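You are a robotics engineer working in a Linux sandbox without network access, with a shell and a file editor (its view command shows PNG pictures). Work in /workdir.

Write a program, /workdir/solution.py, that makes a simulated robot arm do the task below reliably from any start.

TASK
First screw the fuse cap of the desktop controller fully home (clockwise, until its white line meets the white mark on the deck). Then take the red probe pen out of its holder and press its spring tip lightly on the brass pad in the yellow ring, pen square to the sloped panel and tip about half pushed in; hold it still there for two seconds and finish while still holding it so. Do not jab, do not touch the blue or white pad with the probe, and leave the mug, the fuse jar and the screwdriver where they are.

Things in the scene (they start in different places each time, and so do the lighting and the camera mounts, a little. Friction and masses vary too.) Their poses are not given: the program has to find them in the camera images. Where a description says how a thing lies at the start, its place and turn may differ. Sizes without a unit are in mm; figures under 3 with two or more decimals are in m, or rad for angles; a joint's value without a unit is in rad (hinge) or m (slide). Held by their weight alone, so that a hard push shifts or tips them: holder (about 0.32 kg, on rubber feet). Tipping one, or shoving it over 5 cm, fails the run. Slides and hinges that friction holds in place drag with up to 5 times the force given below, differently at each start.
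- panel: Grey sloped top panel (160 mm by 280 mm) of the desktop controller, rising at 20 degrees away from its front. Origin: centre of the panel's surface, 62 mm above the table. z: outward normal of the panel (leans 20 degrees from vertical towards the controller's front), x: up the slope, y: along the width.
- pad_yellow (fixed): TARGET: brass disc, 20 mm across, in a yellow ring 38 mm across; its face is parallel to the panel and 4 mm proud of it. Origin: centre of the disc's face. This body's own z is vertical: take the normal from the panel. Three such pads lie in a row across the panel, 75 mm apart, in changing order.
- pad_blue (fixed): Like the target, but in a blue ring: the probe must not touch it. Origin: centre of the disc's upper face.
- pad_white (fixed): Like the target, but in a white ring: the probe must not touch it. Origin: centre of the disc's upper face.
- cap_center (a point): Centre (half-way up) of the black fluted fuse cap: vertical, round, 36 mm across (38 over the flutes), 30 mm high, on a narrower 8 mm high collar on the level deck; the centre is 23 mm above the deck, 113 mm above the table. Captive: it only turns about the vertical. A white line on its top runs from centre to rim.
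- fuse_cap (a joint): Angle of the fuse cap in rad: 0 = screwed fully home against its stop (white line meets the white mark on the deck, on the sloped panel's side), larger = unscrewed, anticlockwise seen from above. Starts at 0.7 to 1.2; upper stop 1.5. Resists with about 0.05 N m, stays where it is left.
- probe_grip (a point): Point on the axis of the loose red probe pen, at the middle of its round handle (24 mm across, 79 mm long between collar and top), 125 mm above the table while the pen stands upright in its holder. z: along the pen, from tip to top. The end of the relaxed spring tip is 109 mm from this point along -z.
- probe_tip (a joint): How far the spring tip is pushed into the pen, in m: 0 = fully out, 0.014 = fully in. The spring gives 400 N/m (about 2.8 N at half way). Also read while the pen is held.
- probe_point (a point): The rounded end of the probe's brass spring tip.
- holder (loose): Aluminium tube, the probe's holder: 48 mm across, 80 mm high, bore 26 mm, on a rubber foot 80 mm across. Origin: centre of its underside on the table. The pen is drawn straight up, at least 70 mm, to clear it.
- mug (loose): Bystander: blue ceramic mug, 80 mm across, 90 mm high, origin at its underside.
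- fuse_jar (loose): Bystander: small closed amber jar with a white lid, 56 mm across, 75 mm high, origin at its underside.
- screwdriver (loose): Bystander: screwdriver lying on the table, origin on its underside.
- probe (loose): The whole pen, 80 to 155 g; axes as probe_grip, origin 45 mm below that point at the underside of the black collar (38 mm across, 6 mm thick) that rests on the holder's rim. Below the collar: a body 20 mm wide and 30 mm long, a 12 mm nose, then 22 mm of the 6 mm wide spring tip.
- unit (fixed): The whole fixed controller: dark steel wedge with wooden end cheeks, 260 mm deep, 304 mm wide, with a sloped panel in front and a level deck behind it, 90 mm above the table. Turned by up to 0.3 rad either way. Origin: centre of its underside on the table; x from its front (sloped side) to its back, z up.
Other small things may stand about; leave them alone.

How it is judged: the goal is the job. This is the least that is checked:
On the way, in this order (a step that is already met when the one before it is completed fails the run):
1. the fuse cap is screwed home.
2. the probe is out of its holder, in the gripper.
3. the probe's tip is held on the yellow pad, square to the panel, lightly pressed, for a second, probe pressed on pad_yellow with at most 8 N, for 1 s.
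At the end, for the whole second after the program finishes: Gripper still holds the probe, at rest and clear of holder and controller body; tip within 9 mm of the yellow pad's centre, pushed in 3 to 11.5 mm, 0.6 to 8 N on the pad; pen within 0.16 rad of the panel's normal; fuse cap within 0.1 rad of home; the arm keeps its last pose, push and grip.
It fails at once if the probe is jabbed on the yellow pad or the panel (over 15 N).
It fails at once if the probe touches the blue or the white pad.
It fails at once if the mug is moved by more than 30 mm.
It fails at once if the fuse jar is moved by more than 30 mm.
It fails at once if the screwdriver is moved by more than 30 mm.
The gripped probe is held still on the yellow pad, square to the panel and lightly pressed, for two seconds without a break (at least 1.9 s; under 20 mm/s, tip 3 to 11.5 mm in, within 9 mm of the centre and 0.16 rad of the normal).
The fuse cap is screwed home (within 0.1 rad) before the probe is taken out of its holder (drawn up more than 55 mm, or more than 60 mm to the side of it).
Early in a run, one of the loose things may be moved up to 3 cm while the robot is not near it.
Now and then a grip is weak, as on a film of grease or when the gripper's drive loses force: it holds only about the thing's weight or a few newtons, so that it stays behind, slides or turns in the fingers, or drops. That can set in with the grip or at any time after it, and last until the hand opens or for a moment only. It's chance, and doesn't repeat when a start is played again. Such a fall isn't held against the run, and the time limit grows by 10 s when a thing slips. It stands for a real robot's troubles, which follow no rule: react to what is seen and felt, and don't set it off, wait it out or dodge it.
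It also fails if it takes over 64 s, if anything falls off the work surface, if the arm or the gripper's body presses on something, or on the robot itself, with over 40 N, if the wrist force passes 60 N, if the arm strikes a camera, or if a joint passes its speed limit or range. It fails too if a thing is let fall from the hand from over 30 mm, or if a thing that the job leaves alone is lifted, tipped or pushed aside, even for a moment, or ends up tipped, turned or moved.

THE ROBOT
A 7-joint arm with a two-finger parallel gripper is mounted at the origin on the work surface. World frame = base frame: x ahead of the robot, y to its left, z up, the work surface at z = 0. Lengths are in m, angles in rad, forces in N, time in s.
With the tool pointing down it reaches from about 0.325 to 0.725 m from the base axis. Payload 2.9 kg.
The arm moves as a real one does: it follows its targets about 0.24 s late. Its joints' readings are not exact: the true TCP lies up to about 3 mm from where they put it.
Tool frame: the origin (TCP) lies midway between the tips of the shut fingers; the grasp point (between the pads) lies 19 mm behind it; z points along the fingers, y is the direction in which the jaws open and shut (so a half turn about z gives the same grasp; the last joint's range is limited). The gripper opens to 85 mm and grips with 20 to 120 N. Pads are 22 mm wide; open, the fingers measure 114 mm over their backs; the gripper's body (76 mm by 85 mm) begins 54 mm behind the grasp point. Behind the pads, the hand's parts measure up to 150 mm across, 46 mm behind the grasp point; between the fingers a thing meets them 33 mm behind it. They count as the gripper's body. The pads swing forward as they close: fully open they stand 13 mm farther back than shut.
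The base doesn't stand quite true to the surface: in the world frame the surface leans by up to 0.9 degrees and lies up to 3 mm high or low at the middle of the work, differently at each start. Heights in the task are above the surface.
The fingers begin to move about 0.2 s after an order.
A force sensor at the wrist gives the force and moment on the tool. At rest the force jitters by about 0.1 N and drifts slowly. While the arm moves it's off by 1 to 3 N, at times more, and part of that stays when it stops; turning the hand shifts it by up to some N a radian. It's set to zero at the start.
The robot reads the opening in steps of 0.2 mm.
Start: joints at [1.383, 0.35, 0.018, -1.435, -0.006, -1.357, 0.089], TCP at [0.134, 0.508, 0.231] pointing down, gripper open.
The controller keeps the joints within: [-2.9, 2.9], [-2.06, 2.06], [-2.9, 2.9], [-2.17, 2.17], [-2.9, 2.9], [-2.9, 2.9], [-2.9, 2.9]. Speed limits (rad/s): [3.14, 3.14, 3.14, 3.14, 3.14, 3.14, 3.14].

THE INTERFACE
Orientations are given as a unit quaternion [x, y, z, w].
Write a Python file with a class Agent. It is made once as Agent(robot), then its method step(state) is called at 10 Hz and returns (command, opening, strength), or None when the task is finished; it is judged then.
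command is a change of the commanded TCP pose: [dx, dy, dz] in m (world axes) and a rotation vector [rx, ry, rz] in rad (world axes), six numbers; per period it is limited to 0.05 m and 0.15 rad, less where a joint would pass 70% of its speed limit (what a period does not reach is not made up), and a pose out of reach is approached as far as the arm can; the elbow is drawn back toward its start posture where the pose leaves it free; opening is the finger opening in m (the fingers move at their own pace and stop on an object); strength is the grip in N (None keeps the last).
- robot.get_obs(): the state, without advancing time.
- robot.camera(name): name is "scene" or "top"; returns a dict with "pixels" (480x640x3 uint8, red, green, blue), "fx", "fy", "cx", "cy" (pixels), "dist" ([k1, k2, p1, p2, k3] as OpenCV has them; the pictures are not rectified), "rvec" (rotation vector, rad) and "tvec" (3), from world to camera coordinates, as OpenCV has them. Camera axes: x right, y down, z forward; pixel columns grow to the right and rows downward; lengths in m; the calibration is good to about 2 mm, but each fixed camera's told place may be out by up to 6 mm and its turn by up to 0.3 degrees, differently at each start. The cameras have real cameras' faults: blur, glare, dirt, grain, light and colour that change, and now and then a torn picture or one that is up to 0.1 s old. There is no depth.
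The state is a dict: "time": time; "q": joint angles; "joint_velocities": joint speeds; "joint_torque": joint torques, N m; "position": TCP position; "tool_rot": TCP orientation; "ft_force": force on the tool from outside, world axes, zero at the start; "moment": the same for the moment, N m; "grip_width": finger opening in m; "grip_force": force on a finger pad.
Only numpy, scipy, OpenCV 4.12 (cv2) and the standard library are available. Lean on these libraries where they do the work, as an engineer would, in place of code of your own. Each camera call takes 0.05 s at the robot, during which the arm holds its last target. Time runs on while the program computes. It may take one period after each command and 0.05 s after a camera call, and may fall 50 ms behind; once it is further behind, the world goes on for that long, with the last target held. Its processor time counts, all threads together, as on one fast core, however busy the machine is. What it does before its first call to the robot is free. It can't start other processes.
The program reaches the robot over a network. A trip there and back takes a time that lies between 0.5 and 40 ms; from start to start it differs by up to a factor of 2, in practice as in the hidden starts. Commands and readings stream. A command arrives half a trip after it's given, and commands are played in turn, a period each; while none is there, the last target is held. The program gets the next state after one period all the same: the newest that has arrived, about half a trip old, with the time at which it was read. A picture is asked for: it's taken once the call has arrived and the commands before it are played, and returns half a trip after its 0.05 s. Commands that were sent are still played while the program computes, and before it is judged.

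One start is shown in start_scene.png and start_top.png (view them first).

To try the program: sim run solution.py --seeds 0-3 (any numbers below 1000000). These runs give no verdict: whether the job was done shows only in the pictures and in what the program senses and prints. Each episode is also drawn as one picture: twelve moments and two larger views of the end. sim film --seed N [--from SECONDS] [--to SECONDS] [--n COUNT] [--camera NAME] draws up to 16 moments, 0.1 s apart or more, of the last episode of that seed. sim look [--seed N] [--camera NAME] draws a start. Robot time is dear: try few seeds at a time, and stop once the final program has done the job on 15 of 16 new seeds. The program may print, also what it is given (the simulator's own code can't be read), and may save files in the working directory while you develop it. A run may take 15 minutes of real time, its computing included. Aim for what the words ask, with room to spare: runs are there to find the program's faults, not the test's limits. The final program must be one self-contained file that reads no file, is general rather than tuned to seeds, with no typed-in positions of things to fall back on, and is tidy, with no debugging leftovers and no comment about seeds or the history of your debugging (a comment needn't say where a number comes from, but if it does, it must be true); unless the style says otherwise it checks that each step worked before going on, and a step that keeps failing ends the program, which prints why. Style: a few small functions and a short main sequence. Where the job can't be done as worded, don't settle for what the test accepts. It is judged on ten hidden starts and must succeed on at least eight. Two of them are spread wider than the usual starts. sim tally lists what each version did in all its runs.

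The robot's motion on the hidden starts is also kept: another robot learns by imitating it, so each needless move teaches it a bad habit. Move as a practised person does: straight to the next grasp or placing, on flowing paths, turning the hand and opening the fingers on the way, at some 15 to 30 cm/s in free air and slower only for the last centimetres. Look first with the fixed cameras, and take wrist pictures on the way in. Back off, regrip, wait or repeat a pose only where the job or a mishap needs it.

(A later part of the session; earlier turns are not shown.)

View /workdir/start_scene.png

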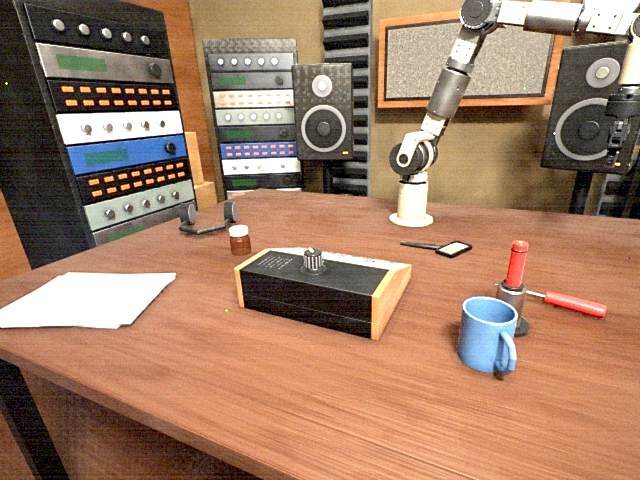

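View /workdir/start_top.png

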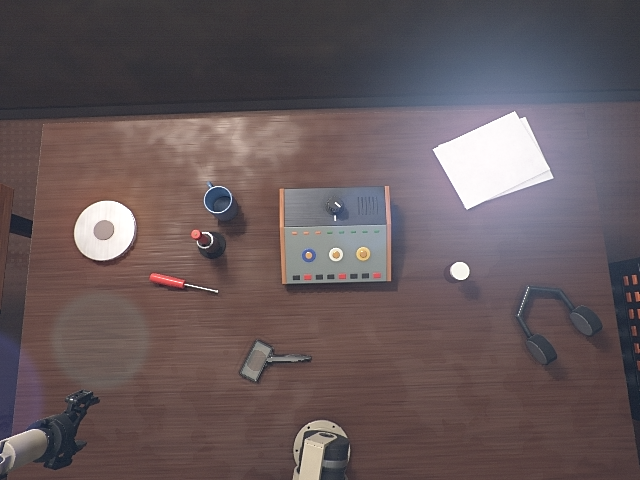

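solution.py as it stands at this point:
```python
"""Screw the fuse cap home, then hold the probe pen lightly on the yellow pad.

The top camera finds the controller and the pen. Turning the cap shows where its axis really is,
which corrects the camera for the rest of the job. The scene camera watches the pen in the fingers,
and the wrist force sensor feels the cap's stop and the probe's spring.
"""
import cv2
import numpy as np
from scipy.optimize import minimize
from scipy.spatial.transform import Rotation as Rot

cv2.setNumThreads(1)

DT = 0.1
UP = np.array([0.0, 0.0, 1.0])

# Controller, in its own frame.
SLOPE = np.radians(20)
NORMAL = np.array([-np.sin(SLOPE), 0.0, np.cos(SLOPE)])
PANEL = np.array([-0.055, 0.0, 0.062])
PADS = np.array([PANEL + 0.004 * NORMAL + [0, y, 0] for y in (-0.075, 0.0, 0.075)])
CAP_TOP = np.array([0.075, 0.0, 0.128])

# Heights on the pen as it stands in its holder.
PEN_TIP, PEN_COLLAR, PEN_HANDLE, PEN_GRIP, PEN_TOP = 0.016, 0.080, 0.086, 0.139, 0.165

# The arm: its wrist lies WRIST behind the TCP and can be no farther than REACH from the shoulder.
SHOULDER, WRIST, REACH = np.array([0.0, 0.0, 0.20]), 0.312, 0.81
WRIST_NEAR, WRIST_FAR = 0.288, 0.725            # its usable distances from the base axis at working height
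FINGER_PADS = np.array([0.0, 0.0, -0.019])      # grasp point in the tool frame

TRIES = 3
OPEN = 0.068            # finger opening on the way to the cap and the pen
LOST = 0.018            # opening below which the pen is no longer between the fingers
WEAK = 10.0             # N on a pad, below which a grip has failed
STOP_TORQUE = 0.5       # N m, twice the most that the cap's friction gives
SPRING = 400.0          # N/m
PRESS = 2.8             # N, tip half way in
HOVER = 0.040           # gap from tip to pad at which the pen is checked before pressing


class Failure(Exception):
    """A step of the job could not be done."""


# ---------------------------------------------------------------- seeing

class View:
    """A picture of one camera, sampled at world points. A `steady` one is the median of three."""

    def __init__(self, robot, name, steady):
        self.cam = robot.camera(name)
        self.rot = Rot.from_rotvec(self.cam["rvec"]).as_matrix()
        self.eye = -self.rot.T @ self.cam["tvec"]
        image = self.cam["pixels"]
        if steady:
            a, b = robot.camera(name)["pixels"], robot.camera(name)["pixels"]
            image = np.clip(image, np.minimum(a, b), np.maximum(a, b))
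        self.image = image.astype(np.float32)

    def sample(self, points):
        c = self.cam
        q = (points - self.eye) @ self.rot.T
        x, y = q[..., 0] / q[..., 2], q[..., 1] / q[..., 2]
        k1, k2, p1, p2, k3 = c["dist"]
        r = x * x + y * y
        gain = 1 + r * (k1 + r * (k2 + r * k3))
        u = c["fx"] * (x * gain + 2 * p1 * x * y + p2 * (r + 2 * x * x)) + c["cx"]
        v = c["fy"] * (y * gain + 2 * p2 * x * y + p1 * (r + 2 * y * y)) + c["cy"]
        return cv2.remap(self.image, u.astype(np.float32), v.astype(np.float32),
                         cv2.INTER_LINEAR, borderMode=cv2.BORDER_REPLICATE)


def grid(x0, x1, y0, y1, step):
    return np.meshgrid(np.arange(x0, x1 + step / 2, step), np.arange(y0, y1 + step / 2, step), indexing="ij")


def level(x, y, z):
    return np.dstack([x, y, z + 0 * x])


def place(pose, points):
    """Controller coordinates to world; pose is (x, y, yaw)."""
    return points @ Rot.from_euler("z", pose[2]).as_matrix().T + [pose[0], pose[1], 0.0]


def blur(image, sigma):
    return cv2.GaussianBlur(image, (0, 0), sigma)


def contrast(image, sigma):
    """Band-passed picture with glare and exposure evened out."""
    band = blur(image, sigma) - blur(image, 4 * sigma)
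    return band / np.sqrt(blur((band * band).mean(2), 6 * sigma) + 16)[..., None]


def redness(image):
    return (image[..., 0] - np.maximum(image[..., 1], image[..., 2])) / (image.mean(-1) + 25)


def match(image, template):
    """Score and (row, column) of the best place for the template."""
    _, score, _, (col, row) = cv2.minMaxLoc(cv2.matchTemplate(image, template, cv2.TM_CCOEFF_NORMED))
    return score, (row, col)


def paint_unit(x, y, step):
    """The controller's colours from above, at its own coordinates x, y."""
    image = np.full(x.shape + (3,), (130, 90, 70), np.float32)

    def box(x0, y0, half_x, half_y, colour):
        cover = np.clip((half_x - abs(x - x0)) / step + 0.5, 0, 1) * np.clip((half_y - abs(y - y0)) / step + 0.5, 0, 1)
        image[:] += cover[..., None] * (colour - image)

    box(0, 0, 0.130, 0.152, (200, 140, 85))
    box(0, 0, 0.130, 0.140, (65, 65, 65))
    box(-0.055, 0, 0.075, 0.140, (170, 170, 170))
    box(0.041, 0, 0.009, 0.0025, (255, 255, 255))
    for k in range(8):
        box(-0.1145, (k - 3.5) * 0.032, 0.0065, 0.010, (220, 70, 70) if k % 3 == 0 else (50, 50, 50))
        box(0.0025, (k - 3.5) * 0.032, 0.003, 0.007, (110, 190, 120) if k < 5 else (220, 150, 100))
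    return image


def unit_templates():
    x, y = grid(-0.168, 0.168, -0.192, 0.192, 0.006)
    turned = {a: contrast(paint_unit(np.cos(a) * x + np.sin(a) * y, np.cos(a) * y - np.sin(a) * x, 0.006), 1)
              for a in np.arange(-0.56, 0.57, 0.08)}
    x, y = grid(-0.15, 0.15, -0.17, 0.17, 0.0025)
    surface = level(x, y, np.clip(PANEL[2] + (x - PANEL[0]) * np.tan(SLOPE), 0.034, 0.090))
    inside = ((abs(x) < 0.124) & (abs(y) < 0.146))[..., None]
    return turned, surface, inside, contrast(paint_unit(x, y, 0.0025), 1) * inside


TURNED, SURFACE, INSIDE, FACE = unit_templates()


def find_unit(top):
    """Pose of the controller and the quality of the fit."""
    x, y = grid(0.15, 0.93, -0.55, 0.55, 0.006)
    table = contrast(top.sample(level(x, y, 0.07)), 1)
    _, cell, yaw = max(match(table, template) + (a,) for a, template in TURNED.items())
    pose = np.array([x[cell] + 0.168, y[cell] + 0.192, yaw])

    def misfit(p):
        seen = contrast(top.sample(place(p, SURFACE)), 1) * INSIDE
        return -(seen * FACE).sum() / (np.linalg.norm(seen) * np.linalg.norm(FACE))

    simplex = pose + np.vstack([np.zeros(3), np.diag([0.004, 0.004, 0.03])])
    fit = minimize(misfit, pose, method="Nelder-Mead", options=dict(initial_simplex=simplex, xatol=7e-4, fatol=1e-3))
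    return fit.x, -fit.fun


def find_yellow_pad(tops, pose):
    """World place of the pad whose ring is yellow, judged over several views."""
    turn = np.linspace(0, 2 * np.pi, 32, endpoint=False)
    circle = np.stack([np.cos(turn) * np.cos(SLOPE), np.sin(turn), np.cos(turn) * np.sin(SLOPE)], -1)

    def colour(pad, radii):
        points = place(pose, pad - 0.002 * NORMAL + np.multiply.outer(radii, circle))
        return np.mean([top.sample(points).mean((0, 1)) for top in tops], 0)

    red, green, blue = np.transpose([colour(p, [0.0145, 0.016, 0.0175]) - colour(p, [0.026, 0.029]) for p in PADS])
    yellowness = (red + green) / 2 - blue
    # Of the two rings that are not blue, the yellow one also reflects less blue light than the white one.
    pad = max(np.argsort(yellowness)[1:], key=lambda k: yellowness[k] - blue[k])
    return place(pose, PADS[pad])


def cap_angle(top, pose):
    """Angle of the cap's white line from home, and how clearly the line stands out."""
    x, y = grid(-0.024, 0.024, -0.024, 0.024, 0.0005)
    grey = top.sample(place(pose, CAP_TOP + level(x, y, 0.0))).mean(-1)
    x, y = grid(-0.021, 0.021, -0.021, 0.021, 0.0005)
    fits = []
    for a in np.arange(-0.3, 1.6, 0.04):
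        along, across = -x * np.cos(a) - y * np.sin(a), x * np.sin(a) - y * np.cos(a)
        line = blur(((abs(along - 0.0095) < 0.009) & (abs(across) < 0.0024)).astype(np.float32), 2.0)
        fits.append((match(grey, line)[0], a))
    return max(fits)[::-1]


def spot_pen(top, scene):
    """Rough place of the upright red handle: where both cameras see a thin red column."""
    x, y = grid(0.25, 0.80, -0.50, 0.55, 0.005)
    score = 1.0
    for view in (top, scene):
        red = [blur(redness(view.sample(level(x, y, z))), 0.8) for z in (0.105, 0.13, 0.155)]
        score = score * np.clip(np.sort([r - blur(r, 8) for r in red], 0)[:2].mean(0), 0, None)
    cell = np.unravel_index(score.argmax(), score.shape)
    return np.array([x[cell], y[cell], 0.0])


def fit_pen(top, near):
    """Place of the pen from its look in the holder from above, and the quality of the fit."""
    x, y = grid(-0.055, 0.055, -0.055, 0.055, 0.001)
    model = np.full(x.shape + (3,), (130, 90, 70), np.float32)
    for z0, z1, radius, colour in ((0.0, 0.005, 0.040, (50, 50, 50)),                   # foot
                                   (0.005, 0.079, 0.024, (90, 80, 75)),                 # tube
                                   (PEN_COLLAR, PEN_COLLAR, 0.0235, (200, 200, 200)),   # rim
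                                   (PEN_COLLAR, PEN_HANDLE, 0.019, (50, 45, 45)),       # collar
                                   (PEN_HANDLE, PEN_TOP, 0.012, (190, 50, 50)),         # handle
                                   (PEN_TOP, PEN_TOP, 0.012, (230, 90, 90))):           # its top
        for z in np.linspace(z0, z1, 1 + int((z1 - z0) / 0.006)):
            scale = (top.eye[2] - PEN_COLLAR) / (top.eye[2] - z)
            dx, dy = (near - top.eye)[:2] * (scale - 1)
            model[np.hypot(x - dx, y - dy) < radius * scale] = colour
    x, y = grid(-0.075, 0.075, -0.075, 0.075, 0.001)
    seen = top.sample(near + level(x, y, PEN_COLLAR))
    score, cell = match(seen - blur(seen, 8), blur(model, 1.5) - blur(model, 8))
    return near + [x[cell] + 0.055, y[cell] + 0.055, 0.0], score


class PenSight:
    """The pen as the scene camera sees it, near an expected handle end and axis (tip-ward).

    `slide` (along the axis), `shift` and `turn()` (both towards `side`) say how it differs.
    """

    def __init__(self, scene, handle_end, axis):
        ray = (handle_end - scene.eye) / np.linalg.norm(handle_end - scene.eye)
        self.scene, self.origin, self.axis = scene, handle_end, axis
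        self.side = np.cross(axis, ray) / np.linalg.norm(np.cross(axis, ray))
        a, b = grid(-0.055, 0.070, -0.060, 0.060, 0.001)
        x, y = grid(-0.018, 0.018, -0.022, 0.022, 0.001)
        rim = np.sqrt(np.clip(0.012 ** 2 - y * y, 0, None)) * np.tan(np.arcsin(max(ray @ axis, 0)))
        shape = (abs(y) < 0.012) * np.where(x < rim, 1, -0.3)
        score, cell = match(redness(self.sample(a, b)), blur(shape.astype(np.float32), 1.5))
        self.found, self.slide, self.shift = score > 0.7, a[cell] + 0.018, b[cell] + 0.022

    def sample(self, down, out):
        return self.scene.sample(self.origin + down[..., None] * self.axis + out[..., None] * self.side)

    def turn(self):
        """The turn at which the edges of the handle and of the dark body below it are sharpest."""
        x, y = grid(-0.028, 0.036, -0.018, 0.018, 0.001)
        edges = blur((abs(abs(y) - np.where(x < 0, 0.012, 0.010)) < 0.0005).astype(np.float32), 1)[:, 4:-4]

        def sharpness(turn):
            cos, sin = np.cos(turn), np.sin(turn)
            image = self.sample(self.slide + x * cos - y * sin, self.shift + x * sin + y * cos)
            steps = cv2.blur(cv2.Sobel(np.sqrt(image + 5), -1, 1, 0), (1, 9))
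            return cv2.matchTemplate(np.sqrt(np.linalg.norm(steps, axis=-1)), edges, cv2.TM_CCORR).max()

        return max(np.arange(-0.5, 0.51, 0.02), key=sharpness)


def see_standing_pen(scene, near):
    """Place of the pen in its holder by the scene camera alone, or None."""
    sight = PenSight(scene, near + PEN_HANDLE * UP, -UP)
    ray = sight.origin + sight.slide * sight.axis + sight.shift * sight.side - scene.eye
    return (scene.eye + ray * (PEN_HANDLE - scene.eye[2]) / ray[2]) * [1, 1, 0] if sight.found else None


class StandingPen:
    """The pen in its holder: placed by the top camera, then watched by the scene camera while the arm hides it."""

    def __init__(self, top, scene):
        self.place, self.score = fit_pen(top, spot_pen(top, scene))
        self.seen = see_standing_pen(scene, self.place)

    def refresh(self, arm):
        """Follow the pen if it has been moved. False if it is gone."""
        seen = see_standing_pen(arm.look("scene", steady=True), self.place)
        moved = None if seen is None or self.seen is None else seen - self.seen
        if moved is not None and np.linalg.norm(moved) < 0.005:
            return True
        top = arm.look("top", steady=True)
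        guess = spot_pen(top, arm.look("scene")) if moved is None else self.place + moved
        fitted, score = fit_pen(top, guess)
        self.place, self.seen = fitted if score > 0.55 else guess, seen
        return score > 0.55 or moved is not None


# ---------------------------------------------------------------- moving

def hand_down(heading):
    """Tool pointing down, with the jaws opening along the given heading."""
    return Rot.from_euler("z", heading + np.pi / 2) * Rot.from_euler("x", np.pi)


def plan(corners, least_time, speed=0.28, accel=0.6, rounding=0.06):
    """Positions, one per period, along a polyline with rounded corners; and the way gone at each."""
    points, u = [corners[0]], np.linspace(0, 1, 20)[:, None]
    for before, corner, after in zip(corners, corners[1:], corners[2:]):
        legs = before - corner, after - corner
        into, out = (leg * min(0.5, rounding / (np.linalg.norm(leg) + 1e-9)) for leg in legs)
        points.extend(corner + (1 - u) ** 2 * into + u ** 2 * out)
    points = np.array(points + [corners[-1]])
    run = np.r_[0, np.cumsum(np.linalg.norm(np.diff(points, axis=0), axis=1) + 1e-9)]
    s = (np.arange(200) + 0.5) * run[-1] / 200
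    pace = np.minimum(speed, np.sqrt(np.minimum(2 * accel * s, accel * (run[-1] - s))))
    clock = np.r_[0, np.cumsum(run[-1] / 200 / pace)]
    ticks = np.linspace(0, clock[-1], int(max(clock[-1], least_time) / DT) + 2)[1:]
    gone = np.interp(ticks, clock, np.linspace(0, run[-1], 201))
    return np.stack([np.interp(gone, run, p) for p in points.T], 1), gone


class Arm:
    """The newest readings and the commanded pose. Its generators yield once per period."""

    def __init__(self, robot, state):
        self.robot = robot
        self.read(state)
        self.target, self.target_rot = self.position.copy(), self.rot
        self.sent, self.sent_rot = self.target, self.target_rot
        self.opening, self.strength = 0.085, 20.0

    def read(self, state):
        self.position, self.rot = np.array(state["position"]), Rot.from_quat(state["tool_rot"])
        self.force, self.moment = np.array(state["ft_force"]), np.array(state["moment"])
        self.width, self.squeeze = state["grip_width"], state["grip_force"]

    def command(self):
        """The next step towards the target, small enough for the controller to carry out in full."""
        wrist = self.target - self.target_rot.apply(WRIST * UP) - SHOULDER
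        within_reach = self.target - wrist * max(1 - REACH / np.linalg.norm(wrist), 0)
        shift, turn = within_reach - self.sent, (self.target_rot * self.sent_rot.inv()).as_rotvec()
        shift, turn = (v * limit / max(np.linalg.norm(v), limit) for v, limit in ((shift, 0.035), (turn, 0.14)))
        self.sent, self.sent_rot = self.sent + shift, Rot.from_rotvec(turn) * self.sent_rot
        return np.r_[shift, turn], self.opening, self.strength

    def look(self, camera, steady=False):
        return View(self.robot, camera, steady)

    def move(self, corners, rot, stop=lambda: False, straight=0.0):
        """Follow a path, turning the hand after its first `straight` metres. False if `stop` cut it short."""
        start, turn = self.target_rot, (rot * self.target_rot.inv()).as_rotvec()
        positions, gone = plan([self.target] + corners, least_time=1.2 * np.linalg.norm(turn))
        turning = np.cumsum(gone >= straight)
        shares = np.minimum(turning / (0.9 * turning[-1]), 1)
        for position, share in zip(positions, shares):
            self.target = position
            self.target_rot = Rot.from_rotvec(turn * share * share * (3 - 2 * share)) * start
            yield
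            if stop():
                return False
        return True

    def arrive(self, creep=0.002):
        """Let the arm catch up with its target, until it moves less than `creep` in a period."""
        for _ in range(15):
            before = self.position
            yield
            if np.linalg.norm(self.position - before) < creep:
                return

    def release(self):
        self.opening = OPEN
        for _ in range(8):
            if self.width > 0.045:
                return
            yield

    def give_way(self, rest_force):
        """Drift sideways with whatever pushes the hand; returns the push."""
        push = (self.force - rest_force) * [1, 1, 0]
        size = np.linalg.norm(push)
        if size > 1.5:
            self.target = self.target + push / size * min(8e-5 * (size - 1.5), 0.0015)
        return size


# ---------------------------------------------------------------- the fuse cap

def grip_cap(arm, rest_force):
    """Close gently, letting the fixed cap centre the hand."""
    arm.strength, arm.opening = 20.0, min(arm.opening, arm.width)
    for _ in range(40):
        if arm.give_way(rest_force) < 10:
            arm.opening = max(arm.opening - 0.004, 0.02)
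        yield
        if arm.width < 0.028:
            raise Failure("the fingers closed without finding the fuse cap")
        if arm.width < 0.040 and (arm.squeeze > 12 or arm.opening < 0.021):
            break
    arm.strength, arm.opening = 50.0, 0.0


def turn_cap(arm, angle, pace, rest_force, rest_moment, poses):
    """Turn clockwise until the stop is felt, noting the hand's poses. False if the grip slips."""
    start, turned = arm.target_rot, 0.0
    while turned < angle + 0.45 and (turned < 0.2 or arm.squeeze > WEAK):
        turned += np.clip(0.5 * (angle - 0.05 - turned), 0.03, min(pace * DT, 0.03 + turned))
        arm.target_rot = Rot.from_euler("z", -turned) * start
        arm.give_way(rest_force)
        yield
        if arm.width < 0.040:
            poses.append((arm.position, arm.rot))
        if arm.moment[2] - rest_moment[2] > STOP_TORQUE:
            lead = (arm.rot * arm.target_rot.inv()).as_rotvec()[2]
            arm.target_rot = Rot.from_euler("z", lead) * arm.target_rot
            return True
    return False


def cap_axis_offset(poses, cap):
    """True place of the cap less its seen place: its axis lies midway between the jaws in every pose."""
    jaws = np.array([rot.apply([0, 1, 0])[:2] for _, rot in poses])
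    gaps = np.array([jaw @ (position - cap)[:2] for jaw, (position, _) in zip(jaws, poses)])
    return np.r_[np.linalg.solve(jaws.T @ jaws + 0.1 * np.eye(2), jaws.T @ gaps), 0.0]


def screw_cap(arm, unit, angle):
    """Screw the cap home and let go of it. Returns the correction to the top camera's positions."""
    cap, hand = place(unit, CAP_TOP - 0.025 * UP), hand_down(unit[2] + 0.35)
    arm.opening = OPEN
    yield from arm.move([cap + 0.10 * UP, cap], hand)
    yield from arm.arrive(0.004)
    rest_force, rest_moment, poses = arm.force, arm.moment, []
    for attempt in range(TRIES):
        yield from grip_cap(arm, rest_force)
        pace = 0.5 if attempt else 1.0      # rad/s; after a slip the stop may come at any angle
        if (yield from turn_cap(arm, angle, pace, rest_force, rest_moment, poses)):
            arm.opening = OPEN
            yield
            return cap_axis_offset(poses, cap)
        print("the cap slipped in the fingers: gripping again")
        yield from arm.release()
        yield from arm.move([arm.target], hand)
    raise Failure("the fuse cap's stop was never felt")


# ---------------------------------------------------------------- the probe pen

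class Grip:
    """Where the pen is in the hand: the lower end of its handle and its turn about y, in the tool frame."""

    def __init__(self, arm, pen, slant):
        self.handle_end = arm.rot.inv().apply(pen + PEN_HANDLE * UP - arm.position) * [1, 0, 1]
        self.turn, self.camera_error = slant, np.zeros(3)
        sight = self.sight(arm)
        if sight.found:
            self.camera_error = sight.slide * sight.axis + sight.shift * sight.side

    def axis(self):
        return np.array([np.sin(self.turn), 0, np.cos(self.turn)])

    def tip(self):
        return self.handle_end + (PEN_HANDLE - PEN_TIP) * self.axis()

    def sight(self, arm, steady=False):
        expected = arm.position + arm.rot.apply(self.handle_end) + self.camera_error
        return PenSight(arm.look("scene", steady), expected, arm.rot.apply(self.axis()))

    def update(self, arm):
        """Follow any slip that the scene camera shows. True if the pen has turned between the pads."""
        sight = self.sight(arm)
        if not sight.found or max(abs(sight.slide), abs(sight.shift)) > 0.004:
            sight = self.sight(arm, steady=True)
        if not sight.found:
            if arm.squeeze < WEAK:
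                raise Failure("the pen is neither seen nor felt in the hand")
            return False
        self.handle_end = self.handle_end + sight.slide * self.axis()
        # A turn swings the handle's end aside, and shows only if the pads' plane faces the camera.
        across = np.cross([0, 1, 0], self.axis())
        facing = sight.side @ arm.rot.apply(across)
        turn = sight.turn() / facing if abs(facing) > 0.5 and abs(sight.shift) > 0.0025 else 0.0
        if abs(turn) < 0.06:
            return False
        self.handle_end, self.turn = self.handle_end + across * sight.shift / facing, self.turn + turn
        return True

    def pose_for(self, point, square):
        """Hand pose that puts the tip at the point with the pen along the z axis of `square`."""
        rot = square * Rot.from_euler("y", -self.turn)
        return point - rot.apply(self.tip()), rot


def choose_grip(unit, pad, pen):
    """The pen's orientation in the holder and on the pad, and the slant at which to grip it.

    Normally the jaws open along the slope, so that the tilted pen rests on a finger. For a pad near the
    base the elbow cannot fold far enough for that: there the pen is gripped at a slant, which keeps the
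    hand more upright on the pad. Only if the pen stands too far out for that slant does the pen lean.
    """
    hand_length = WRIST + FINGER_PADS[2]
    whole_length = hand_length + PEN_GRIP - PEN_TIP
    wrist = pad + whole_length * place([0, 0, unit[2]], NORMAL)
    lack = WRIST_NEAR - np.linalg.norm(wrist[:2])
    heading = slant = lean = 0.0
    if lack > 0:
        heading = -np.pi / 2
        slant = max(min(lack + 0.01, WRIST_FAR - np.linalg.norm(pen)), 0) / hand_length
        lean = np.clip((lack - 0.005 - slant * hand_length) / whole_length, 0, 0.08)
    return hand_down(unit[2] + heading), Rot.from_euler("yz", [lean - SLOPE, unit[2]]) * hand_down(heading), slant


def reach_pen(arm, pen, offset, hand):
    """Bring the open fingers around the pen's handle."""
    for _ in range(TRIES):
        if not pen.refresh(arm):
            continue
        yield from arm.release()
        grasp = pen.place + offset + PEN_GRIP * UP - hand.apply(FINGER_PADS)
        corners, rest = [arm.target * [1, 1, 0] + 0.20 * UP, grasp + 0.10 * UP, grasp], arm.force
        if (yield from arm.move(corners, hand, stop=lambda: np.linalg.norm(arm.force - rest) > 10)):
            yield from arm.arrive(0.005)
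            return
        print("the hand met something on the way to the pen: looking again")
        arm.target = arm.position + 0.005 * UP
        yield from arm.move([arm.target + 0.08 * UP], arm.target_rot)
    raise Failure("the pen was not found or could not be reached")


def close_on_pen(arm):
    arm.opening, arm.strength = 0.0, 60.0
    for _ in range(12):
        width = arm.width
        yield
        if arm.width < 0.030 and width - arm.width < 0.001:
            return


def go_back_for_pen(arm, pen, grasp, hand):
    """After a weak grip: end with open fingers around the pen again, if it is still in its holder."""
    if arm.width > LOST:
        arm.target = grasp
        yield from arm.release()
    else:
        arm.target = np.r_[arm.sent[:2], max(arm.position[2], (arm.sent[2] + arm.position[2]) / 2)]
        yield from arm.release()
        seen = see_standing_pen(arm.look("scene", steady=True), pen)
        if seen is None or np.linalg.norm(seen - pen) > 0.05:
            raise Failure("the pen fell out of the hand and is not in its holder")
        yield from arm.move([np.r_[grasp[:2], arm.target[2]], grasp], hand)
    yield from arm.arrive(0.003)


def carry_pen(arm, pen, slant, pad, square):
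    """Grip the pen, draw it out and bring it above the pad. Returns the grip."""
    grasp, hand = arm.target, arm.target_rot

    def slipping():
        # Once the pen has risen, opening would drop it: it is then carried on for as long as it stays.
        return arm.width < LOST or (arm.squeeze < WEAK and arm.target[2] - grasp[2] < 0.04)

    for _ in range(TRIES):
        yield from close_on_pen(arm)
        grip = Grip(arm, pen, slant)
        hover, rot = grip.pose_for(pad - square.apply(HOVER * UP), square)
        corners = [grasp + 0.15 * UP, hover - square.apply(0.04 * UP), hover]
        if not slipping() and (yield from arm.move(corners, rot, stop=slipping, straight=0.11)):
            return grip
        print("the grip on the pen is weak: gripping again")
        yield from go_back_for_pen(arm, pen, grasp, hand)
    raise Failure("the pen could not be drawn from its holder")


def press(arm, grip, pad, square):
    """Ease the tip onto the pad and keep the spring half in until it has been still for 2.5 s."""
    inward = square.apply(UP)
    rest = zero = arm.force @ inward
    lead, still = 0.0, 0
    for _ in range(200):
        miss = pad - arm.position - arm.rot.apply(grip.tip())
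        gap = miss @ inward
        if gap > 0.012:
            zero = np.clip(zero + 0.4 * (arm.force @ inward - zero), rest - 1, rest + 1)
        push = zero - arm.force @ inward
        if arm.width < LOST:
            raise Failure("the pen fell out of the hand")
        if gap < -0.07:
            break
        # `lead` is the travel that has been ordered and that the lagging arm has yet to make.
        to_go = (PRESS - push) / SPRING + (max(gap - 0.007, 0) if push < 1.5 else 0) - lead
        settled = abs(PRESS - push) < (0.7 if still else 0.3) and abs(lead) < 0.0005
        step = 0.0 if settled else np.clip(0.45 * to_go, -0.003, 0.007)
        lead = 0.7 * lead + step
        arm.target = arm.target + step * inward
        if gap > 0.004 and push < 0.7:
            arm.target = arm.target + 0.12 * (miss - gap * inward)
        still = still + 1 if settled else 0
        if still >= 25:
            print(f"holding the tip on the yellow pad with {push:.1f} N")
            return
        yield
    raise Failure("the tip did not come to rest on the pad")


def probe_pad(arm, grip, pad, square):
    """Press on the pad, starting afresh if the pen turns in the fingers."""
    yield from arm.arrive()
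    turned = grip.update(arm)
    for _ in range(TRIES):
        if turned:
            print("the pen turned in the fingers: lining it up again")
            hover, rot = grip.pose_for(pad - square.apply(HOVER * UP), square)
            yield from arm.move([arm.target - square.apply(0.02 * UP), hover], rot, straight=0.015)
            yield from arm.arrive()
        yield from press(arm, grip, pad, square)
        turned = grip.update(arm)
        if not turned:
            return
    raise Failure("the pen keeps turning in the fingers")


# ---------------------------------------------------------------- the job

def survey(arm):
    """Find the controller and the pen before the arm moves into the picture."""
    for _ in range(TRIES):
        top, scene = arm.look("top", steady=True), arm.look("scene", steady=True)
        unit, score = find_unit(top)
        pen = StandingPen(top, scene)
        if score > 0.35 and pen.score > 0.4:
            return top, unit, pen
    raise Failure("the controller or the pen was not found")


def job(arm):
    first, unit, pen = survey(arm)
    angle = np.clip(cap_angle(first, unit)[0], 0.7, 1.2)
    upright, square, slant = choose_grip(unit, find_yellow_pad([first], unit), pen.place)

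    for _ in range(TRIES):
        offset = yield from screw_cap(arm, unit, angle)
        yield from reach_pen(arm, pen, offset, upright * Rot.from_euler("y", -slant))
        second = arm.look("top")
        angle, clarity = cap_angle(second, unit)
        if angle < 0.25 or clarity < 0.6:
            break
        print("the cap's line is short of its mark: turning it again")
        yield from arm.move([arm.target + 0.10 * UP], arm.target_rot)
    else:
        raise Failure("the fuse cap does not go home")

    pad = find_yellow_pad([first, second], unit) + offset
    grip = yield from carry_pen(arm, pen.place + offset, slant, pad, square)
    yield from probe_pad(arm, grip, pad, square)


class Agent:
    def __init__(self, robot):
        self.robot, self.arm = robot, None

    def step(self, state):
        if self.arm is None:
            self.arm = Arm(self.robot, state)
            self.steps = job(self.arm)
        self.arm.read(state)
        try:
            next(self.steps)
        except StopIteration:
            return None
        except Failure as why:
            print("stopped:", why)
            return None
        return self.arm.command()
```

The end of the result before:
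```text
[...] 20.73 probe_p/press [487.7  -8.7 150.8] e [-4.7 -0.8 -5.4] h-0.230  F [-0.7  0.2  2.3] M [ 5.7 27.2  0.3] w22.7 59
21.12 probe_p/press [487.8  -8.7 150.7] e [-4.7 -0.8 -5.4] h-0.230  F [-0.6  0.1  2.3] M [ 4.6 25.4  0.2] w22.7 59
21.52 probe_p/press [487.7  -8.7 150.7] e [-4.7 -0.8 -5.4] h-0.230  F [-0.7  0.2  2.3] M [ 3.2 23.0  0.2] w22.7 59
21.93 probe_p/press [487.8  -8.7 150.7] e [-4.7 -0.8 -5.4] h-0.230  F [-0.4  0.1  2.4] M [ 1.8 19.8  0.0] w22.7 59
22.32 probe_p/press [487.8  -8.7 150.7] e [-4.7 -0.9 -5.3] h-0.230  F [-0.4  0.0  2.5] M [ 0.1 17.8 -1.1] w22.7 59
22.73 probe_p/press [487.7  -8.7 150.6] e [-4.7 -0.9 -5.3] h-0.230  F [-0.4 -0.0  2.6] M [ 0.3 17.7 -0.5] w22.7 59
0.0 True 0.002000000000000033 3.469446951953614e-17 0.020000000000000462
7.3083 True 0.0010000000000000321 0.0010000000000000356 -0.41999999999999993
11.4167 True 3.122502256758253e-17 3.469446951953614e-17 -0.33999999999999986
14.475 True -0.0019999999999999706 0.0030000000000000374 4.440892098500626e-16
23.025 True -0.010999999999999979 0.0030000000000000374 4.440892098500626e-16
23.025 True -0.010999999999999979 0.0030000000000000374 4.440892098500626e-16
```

```bash
cd /workdir; python3 - <<'E'
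import pickle,glob,numpy as np
np.set_printoptions(precision=1,suppress=True,linewidth=200,floatmode='fixed')
for f in sorted(glob.glob('logs/*')):
    L,_=pickle.load(open(f,'rb'));E=np.array([l['position']-l['cp'] for l in L])*1e3;b=E[-15:].mean(0)
    P=np.array([l['position'] for l in L])*1e3;C=np.array([l['cp'] for l in L])*1e3
    k=[i for i,l in enumerate(L) if 'close_o' in l['tag']][3]
    print(f,'start',P[0],'bias',b,'implied',P[0]+b,'at pen',E[k])
E
```

```text
logs/17168_498.pkl start [134.5 508.2 228.4] bias [-0.1 -0.7  2.8] implied [134.4 507.6 231.3] at pen [ 0.1 -1.6  3.0]
logs/17169_587.pkl start [132.0 506.0 225.5] bias [2.2 1.6 5.5] implied [134.2 507.5 231.1] at pen [2.4 1.4 5.9]
logs/17171_561.pkl start [128.7 509.5 228.2] bias [ 5.7 -2.0  2.6] implied [134.4 507.5 230.8] at pen [ 5.9 -2.1  3.5]
logs/17171_581.pkl start [134.5 508.2 228.4] bias [-0.2 -0.7  2.8] implied [134.3 507.5 231.3] at pen [ 1.7 -3.5  3.1]
logs/17225_544.pkl start [128.8 509.2 230.8] bias [ 5.6 -1.7  0.5] implied [134.4 507.5 231.3] at pen [ 5.8 -1.9  0.9]
logs/17226_567.pkl start [132.6 505.8 228.3] bias [1.7 1.7 2.6] implied [134.3 507.5 230.8] at pen [2.0 1.6 3.4]
logs/17232_543.pkl start [129.6 506.5 225.9] bias [4.7 1.0 5.3] implied [134.3 507.5 231.2] at pen [4.9 0.9 5.8]
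logs/17245_550.pkl start [129.7 506.7 225.8] bias [4.7 0.9 5.3] implied [134.4 507.6 231.2] at pen [4.9 0.7 5.9]
```

```bash
cd /workdir; python3 - <<'E'
s=open('solution.py').read()
def rep(a,b):
    global s
    assert s.count(a)==1,a
    s=s.replace(a,b)
rep("FINGER_PADS = np","START = np.array([0.134, 0.508, 0.231])         # TCP as commanded at the start\nFINGER_PADS = np")
rep('''        self.target, self.target_rot = self.position.copy(), self.rot
''','''        # Play in the joints leaves the first reading some millimetres from the commanded pose.
        self.target = START if np.linalg.norm(self.position - START) < 0.015 else self.position
        self.target_rot = self.rot
''')
rep("0.086, 0.139, 0.165","0.086, 0.143, 0.165")
rep("CAP_TOP - 0.025 * UP","CAP_TOP - 0.022 * UP")
open('solution.py','w').write(s)
E
rm logs/*; cat solution.py hook.py > dev.py; sim run dev.py --seeds 200-207 | grep -v -e drawn -e 'sight True' -e yellow_pad -e printed -e find_unit| cut -c1-130; python3 chk.py 8
```

View /workdir/pics/z.png

```text
seed 200: ran (20.52 s, 0.12 s of it while the program computed)
  peaks (forces smoothed over 0.04 s; joint_speed as a share of its limit): {'wrist_N': 14.45, 'joint_speed': 0.4}
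    0.0 fit_pen (array([0.63 , 0.335, 0.   ]), 0.8188896179199219) cpu 0.02
    0.0 see_standing_pen [0.6276 0.3396 0.    ] cpu 0.00
    0.0 cap_angle (np.float64(0.9399999999999993), 0.8928635716438293) cpu 0.04
    slant 0.0 tilt 0.3490658503988651
    7.2 cap_axis_offset [0.0029 0.006  0.    ] cpu 0.00
    7.2 see_standing_pen [0.6276 0.3396 0.    ] cpu 0.00
    10.3 cap_angle (np.float64(0.01999999999999985), 0.9033707976341248) cpu 0.04
    holding the tip on the yellow pad with 2.6 N
    logs/17365_578.pkl F [-1.0362 -0.0383  0.7264] qmax [1.38 0.87 0.22 1.92 0.23 1.67 1.73]
seed 201: ran (21.92 s, 0.14 s of it while the program computed)
  peaks (forces smoothed over 0.04 s; joint_speed as a share of its limit): {'wrist_N': 21.58, 'joint_speed': 0.31}
    0.0 fit_pen (array([0.464, 0.256, 0.   ]), 0.8898121118545532) cpu 0.02
    0.0 see_standing_pen [0.4596 0.256  0.    ] cpu 0.01
    0.0 cap_angle (np.float64(0.8199999999999994), 0.8433746695518494) cpu 0.04
    slant 0.0 tilt 0.3490658503988651
    7.5 cap_axis_offset [ 0.0012 -0.0015  0.    ] cpu 0.00
    7.5 see_standing_pen [0.4575 0.2571 0.    ] cpu 0.00
    11.0 cap_angle (np.float64(0.01999999999999985), 0.8073757886886597) cpu 0.04
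    holding the tip on the yellow pad with 2.6 N
    logs/17368_589.pkl F [-1.0812  0.1803  0.9337] qmax [1.38 0.86 0.29 1.78 0.28 1.48 2.22]
seed 202: ran (21.51 s, 0.12 s of it while the program computed)
  peaks (forces smoothed over 0.04 s; joint_speed as a share of its limit): {'wrist_N': 19.85, 'joint_speed': 0.32}
    0.0 fit_pen (array([0.449, 0.249, 0.   ]), 0.7272650003433228) cpu 0.02
    0.0 see_standing_pen [0.4559 0.2528 0.    ] cpu 0.00
    0.0 cap_angle (np.float64(0.9399999999999993), 0.8478747010231018) cpu 0.04
    slant 0.0 tilt 0.3490658503988658
    7.6 cap_axis_offset [-0.0007  0.0023  0.    ] cpu 0.00
    7.6 see_standing_pen [0.4559 0.2528 0.    ] cpu 0.00
    11.1 cap_angle (np.float64(-0.02000000000000013), 0.8326968550682068) cpu 0.06
    holding the tip on the yellow pad with 2.5 N
    logs/17368_594.pkl F [-1.5763  0.0275  1.1465] qmax [1.38 0.84 0.27 1.88 0.2  1.47 2.22]
seed 203: ran (21.59 s, 0.1 s of it while the program computed)
  peaks (forces smoothed over 0.04 s; joint_speed as a share of its limit): {'wrist_N': 21.56, 'joint_speed': 0.29}
    0.0 fit_pen (array([0.566, 0.356, 0.   ]), 0.8068066239356995) cpu 0.02
    0.0 see_standing_pen [0.5733 0.3435 0.    ] cpu 0.00
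    0.0 cap_angle (np.float64(0.6999999999999995), 0.8686366081237793) cpu 0.05
    slant 0.0 tilt 0.3490658503988658
    7.2 cap_axis_offset [ 0.0005 -0.0051  0.    ] cpu 0.00
    7.2 see_standing_pen [0.5714 0.3439 0.    ] cpu 0.00
    10.6 cap_angle (np.float64(0.09999999999999981), 0.863658607006073) cpu 0.05
    holding the tip on the yellow pad with 2.7 N
    logs/17367_589.pkl F [-1.0528  0.0051  1.3869] qmax [1.38 0.8  0.27 1.9  0.11 1.56 1.85]
seed 204: ran (21.9 s, 0.07 s of it while the program computed)
  peaks (forces smoothed over 0.04 s; joint_speed as a share of its limit): {'wrist_N': 16.22, 'joint_speed': 0.3}
    0.0 fit_pen (array([0.563, 0.155, 0.   ]), 0.7298067808151245) cpu 0.02
    0.0 see_standing_pen [0.559  0.1556 0.    ] cpu 0.00
    0.0 cap_angle (np.float64(0.7399999999999995), 0.8146851062774658) cpu 0.05
    slant 0.0 tilt 0.3490658503988651
    7.5 cap_axis_offset [-0.0035  0.0049  0.    ] cpu 0.00
    7.5 see_standing_pen [0.559  0.1556 0.    ] cpu 0.00
    10.3 cap_angle (np.float64(-0.06000000000000011), 0.8094413876533508) cpu 0.04
    the grip on the pen is weak: gripping again
    holding the tip on the yellow pad with 2.8 N
    logs/17428_598.pkl F [-0.5164  0.043   1.4938] qmax [1.38 0.82 0.25 1.9  0.09 1.47 1.9 ]
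seed 205: ran (20.15 s, 0.07 s of it while the program computed)
  peaks (forces smoothed over 0.04 s; joint_speed as a share of its limit): {'wrist_N': 24.51, 'joint_speed': 0.32}
    0.0 fit_pen (array([0.631, 0.232, 0.   ]), 0.7804294228553772) cpu 0.02
    0.0 see_standing_pen [0.6208 0.2272 0.    ] cpu 0.00
    0.0 cap_angle (np.float64(0.8199999999999994), 0.718612551689148) cpu 0.04
    slant 0.0 tilt 0.3490658503988658
    7.3 cap_axis_offset [-0.0018 -0.0008  0.    ] cpu 0.00
    7.3 see_standing_pen [0.6208 0.2272 0.    ] cpu 0.00
    9.9 cap_angle (np.float64(-0.06000000000000011), 0.7151346802711487) cpu 0.04
    holding the tip on the yellow pad with 2.5 N
    logs/17425_625.pkl F [-0.489  -0.0366  1.6668] qmax [1.38 0.86 0.18 1.87 0.13 1.55 1.72]
seed 206: ran (20.99 s)
  peaks (forces smoothed over 0.04 s; joint_speed as a share of its limit): {'wrist_N': 23.33, 'joint_speed': 0.3}
    0.0 fit_pen (array([0.432, 0.34 , 0.   ]), 0.8218534588813782) cpu 0.02
    0.0 see_standing_pen [0.4392 0.3409 0.    ] cpu 0.01
    0.0 cap_angle (np.float64(0.9399999999999993), 0.9289241433143616) cpu 0.04
    slant 0.0 tilt 0.34906585039886545
    7.1 cap_axis_offset [0.0001 0.0005 0.    ] cpu 0.00
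    7.1 see_standing_pen [0.4414 0.3405 0.    ] cpu 0.00
    10.6 cap_angle (np.float64(-0.10000000000000009), 0.901073157787323) cpu 0.04
    holding the tip on the yellow pad with 2.7 N
    logs/17424_591.pkl F [ 0.1124 -0.1293  1.6168] qmax [1.38 0.79 0.26 1.93 0.08 1.44 1.85]
seed 207: ran (20.51 s, 0.12 s of it while the program computed)
  peaks (forces smoothed over 0.04 s; joint_speed as a share of its limit): {'wrist_N': 17.56, 'joint_speed': 0.32}
    0.0 fit_pen (array([0.481, 0.174, 0.   ]), 0.8410364985466003) cpu 0.02
    0.0 see_standing_pen [0.4715 0.1731 0.    ] cpu 0.00
    0.0 cap_angle (np.float64(0.7399999999999995), 0.8363614678382874) cpu 0.06
    slant 0.0 tilt 0.3490658503988661
    7.3 cap_axis_offset [0.0055 0.0019 0.    ] cpu 0.00
    7.3 see_standing_pen [0.4715 0.1731 0.    ] cpu 0.00
    10.0 cap_angle (np.float64(-0.02000000000000013), 0.825530469417572) cpu 0.04
    holding the tip on the yellow pad with 2.6 N
    logs/17427_486.pkl F [-1.154   0.0475  0.9222] qmax [1.39 0.59 0.34 2.1  0.1  1.36 2.1 ]
8 run
logs/17365_578.pkl hold F 2.4..2.8 depth 7.0 tilt 0.355 vmax 3 minsq 59 Mz 1.48
logs/17367_589.pkl hold F 2.7..3.3 depth 7.9 tilt 0.351 vmax 2 minsq 59 Mz 1.21
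logs/17368_594.pkl hold F 2.5..3.1 depth 7.1 tilt 0.351 vmax 3 minsq 59 Mz 1.46
logs/17368_589.pkl hold F 2.3..2.9 depth 6.0 tilt 0.356 vmax 4 minsq 59 Mz 1.21
logs/17424_591.pkl hold F 2.4..3.0 depth 6.0 tilt 0.351 vmax 2 minsq 59 Mz 1.47
logs/17425_625.pkl hold F 2.6..2.9 depth 7.3 tilt 0.355 vmax 1 minsq 59 Mz 1.79
logs/17427_486.pkl hold F 2.4..2.7 depth 6.9 tilt 0.350 vmax 2 minsq 59 Mz 1.61
logs/17428_598.pkl hold F 2.6..2.9 depth 7.4 tilt 0.350 vmax 1 minsq 46 Mz 1.55
```

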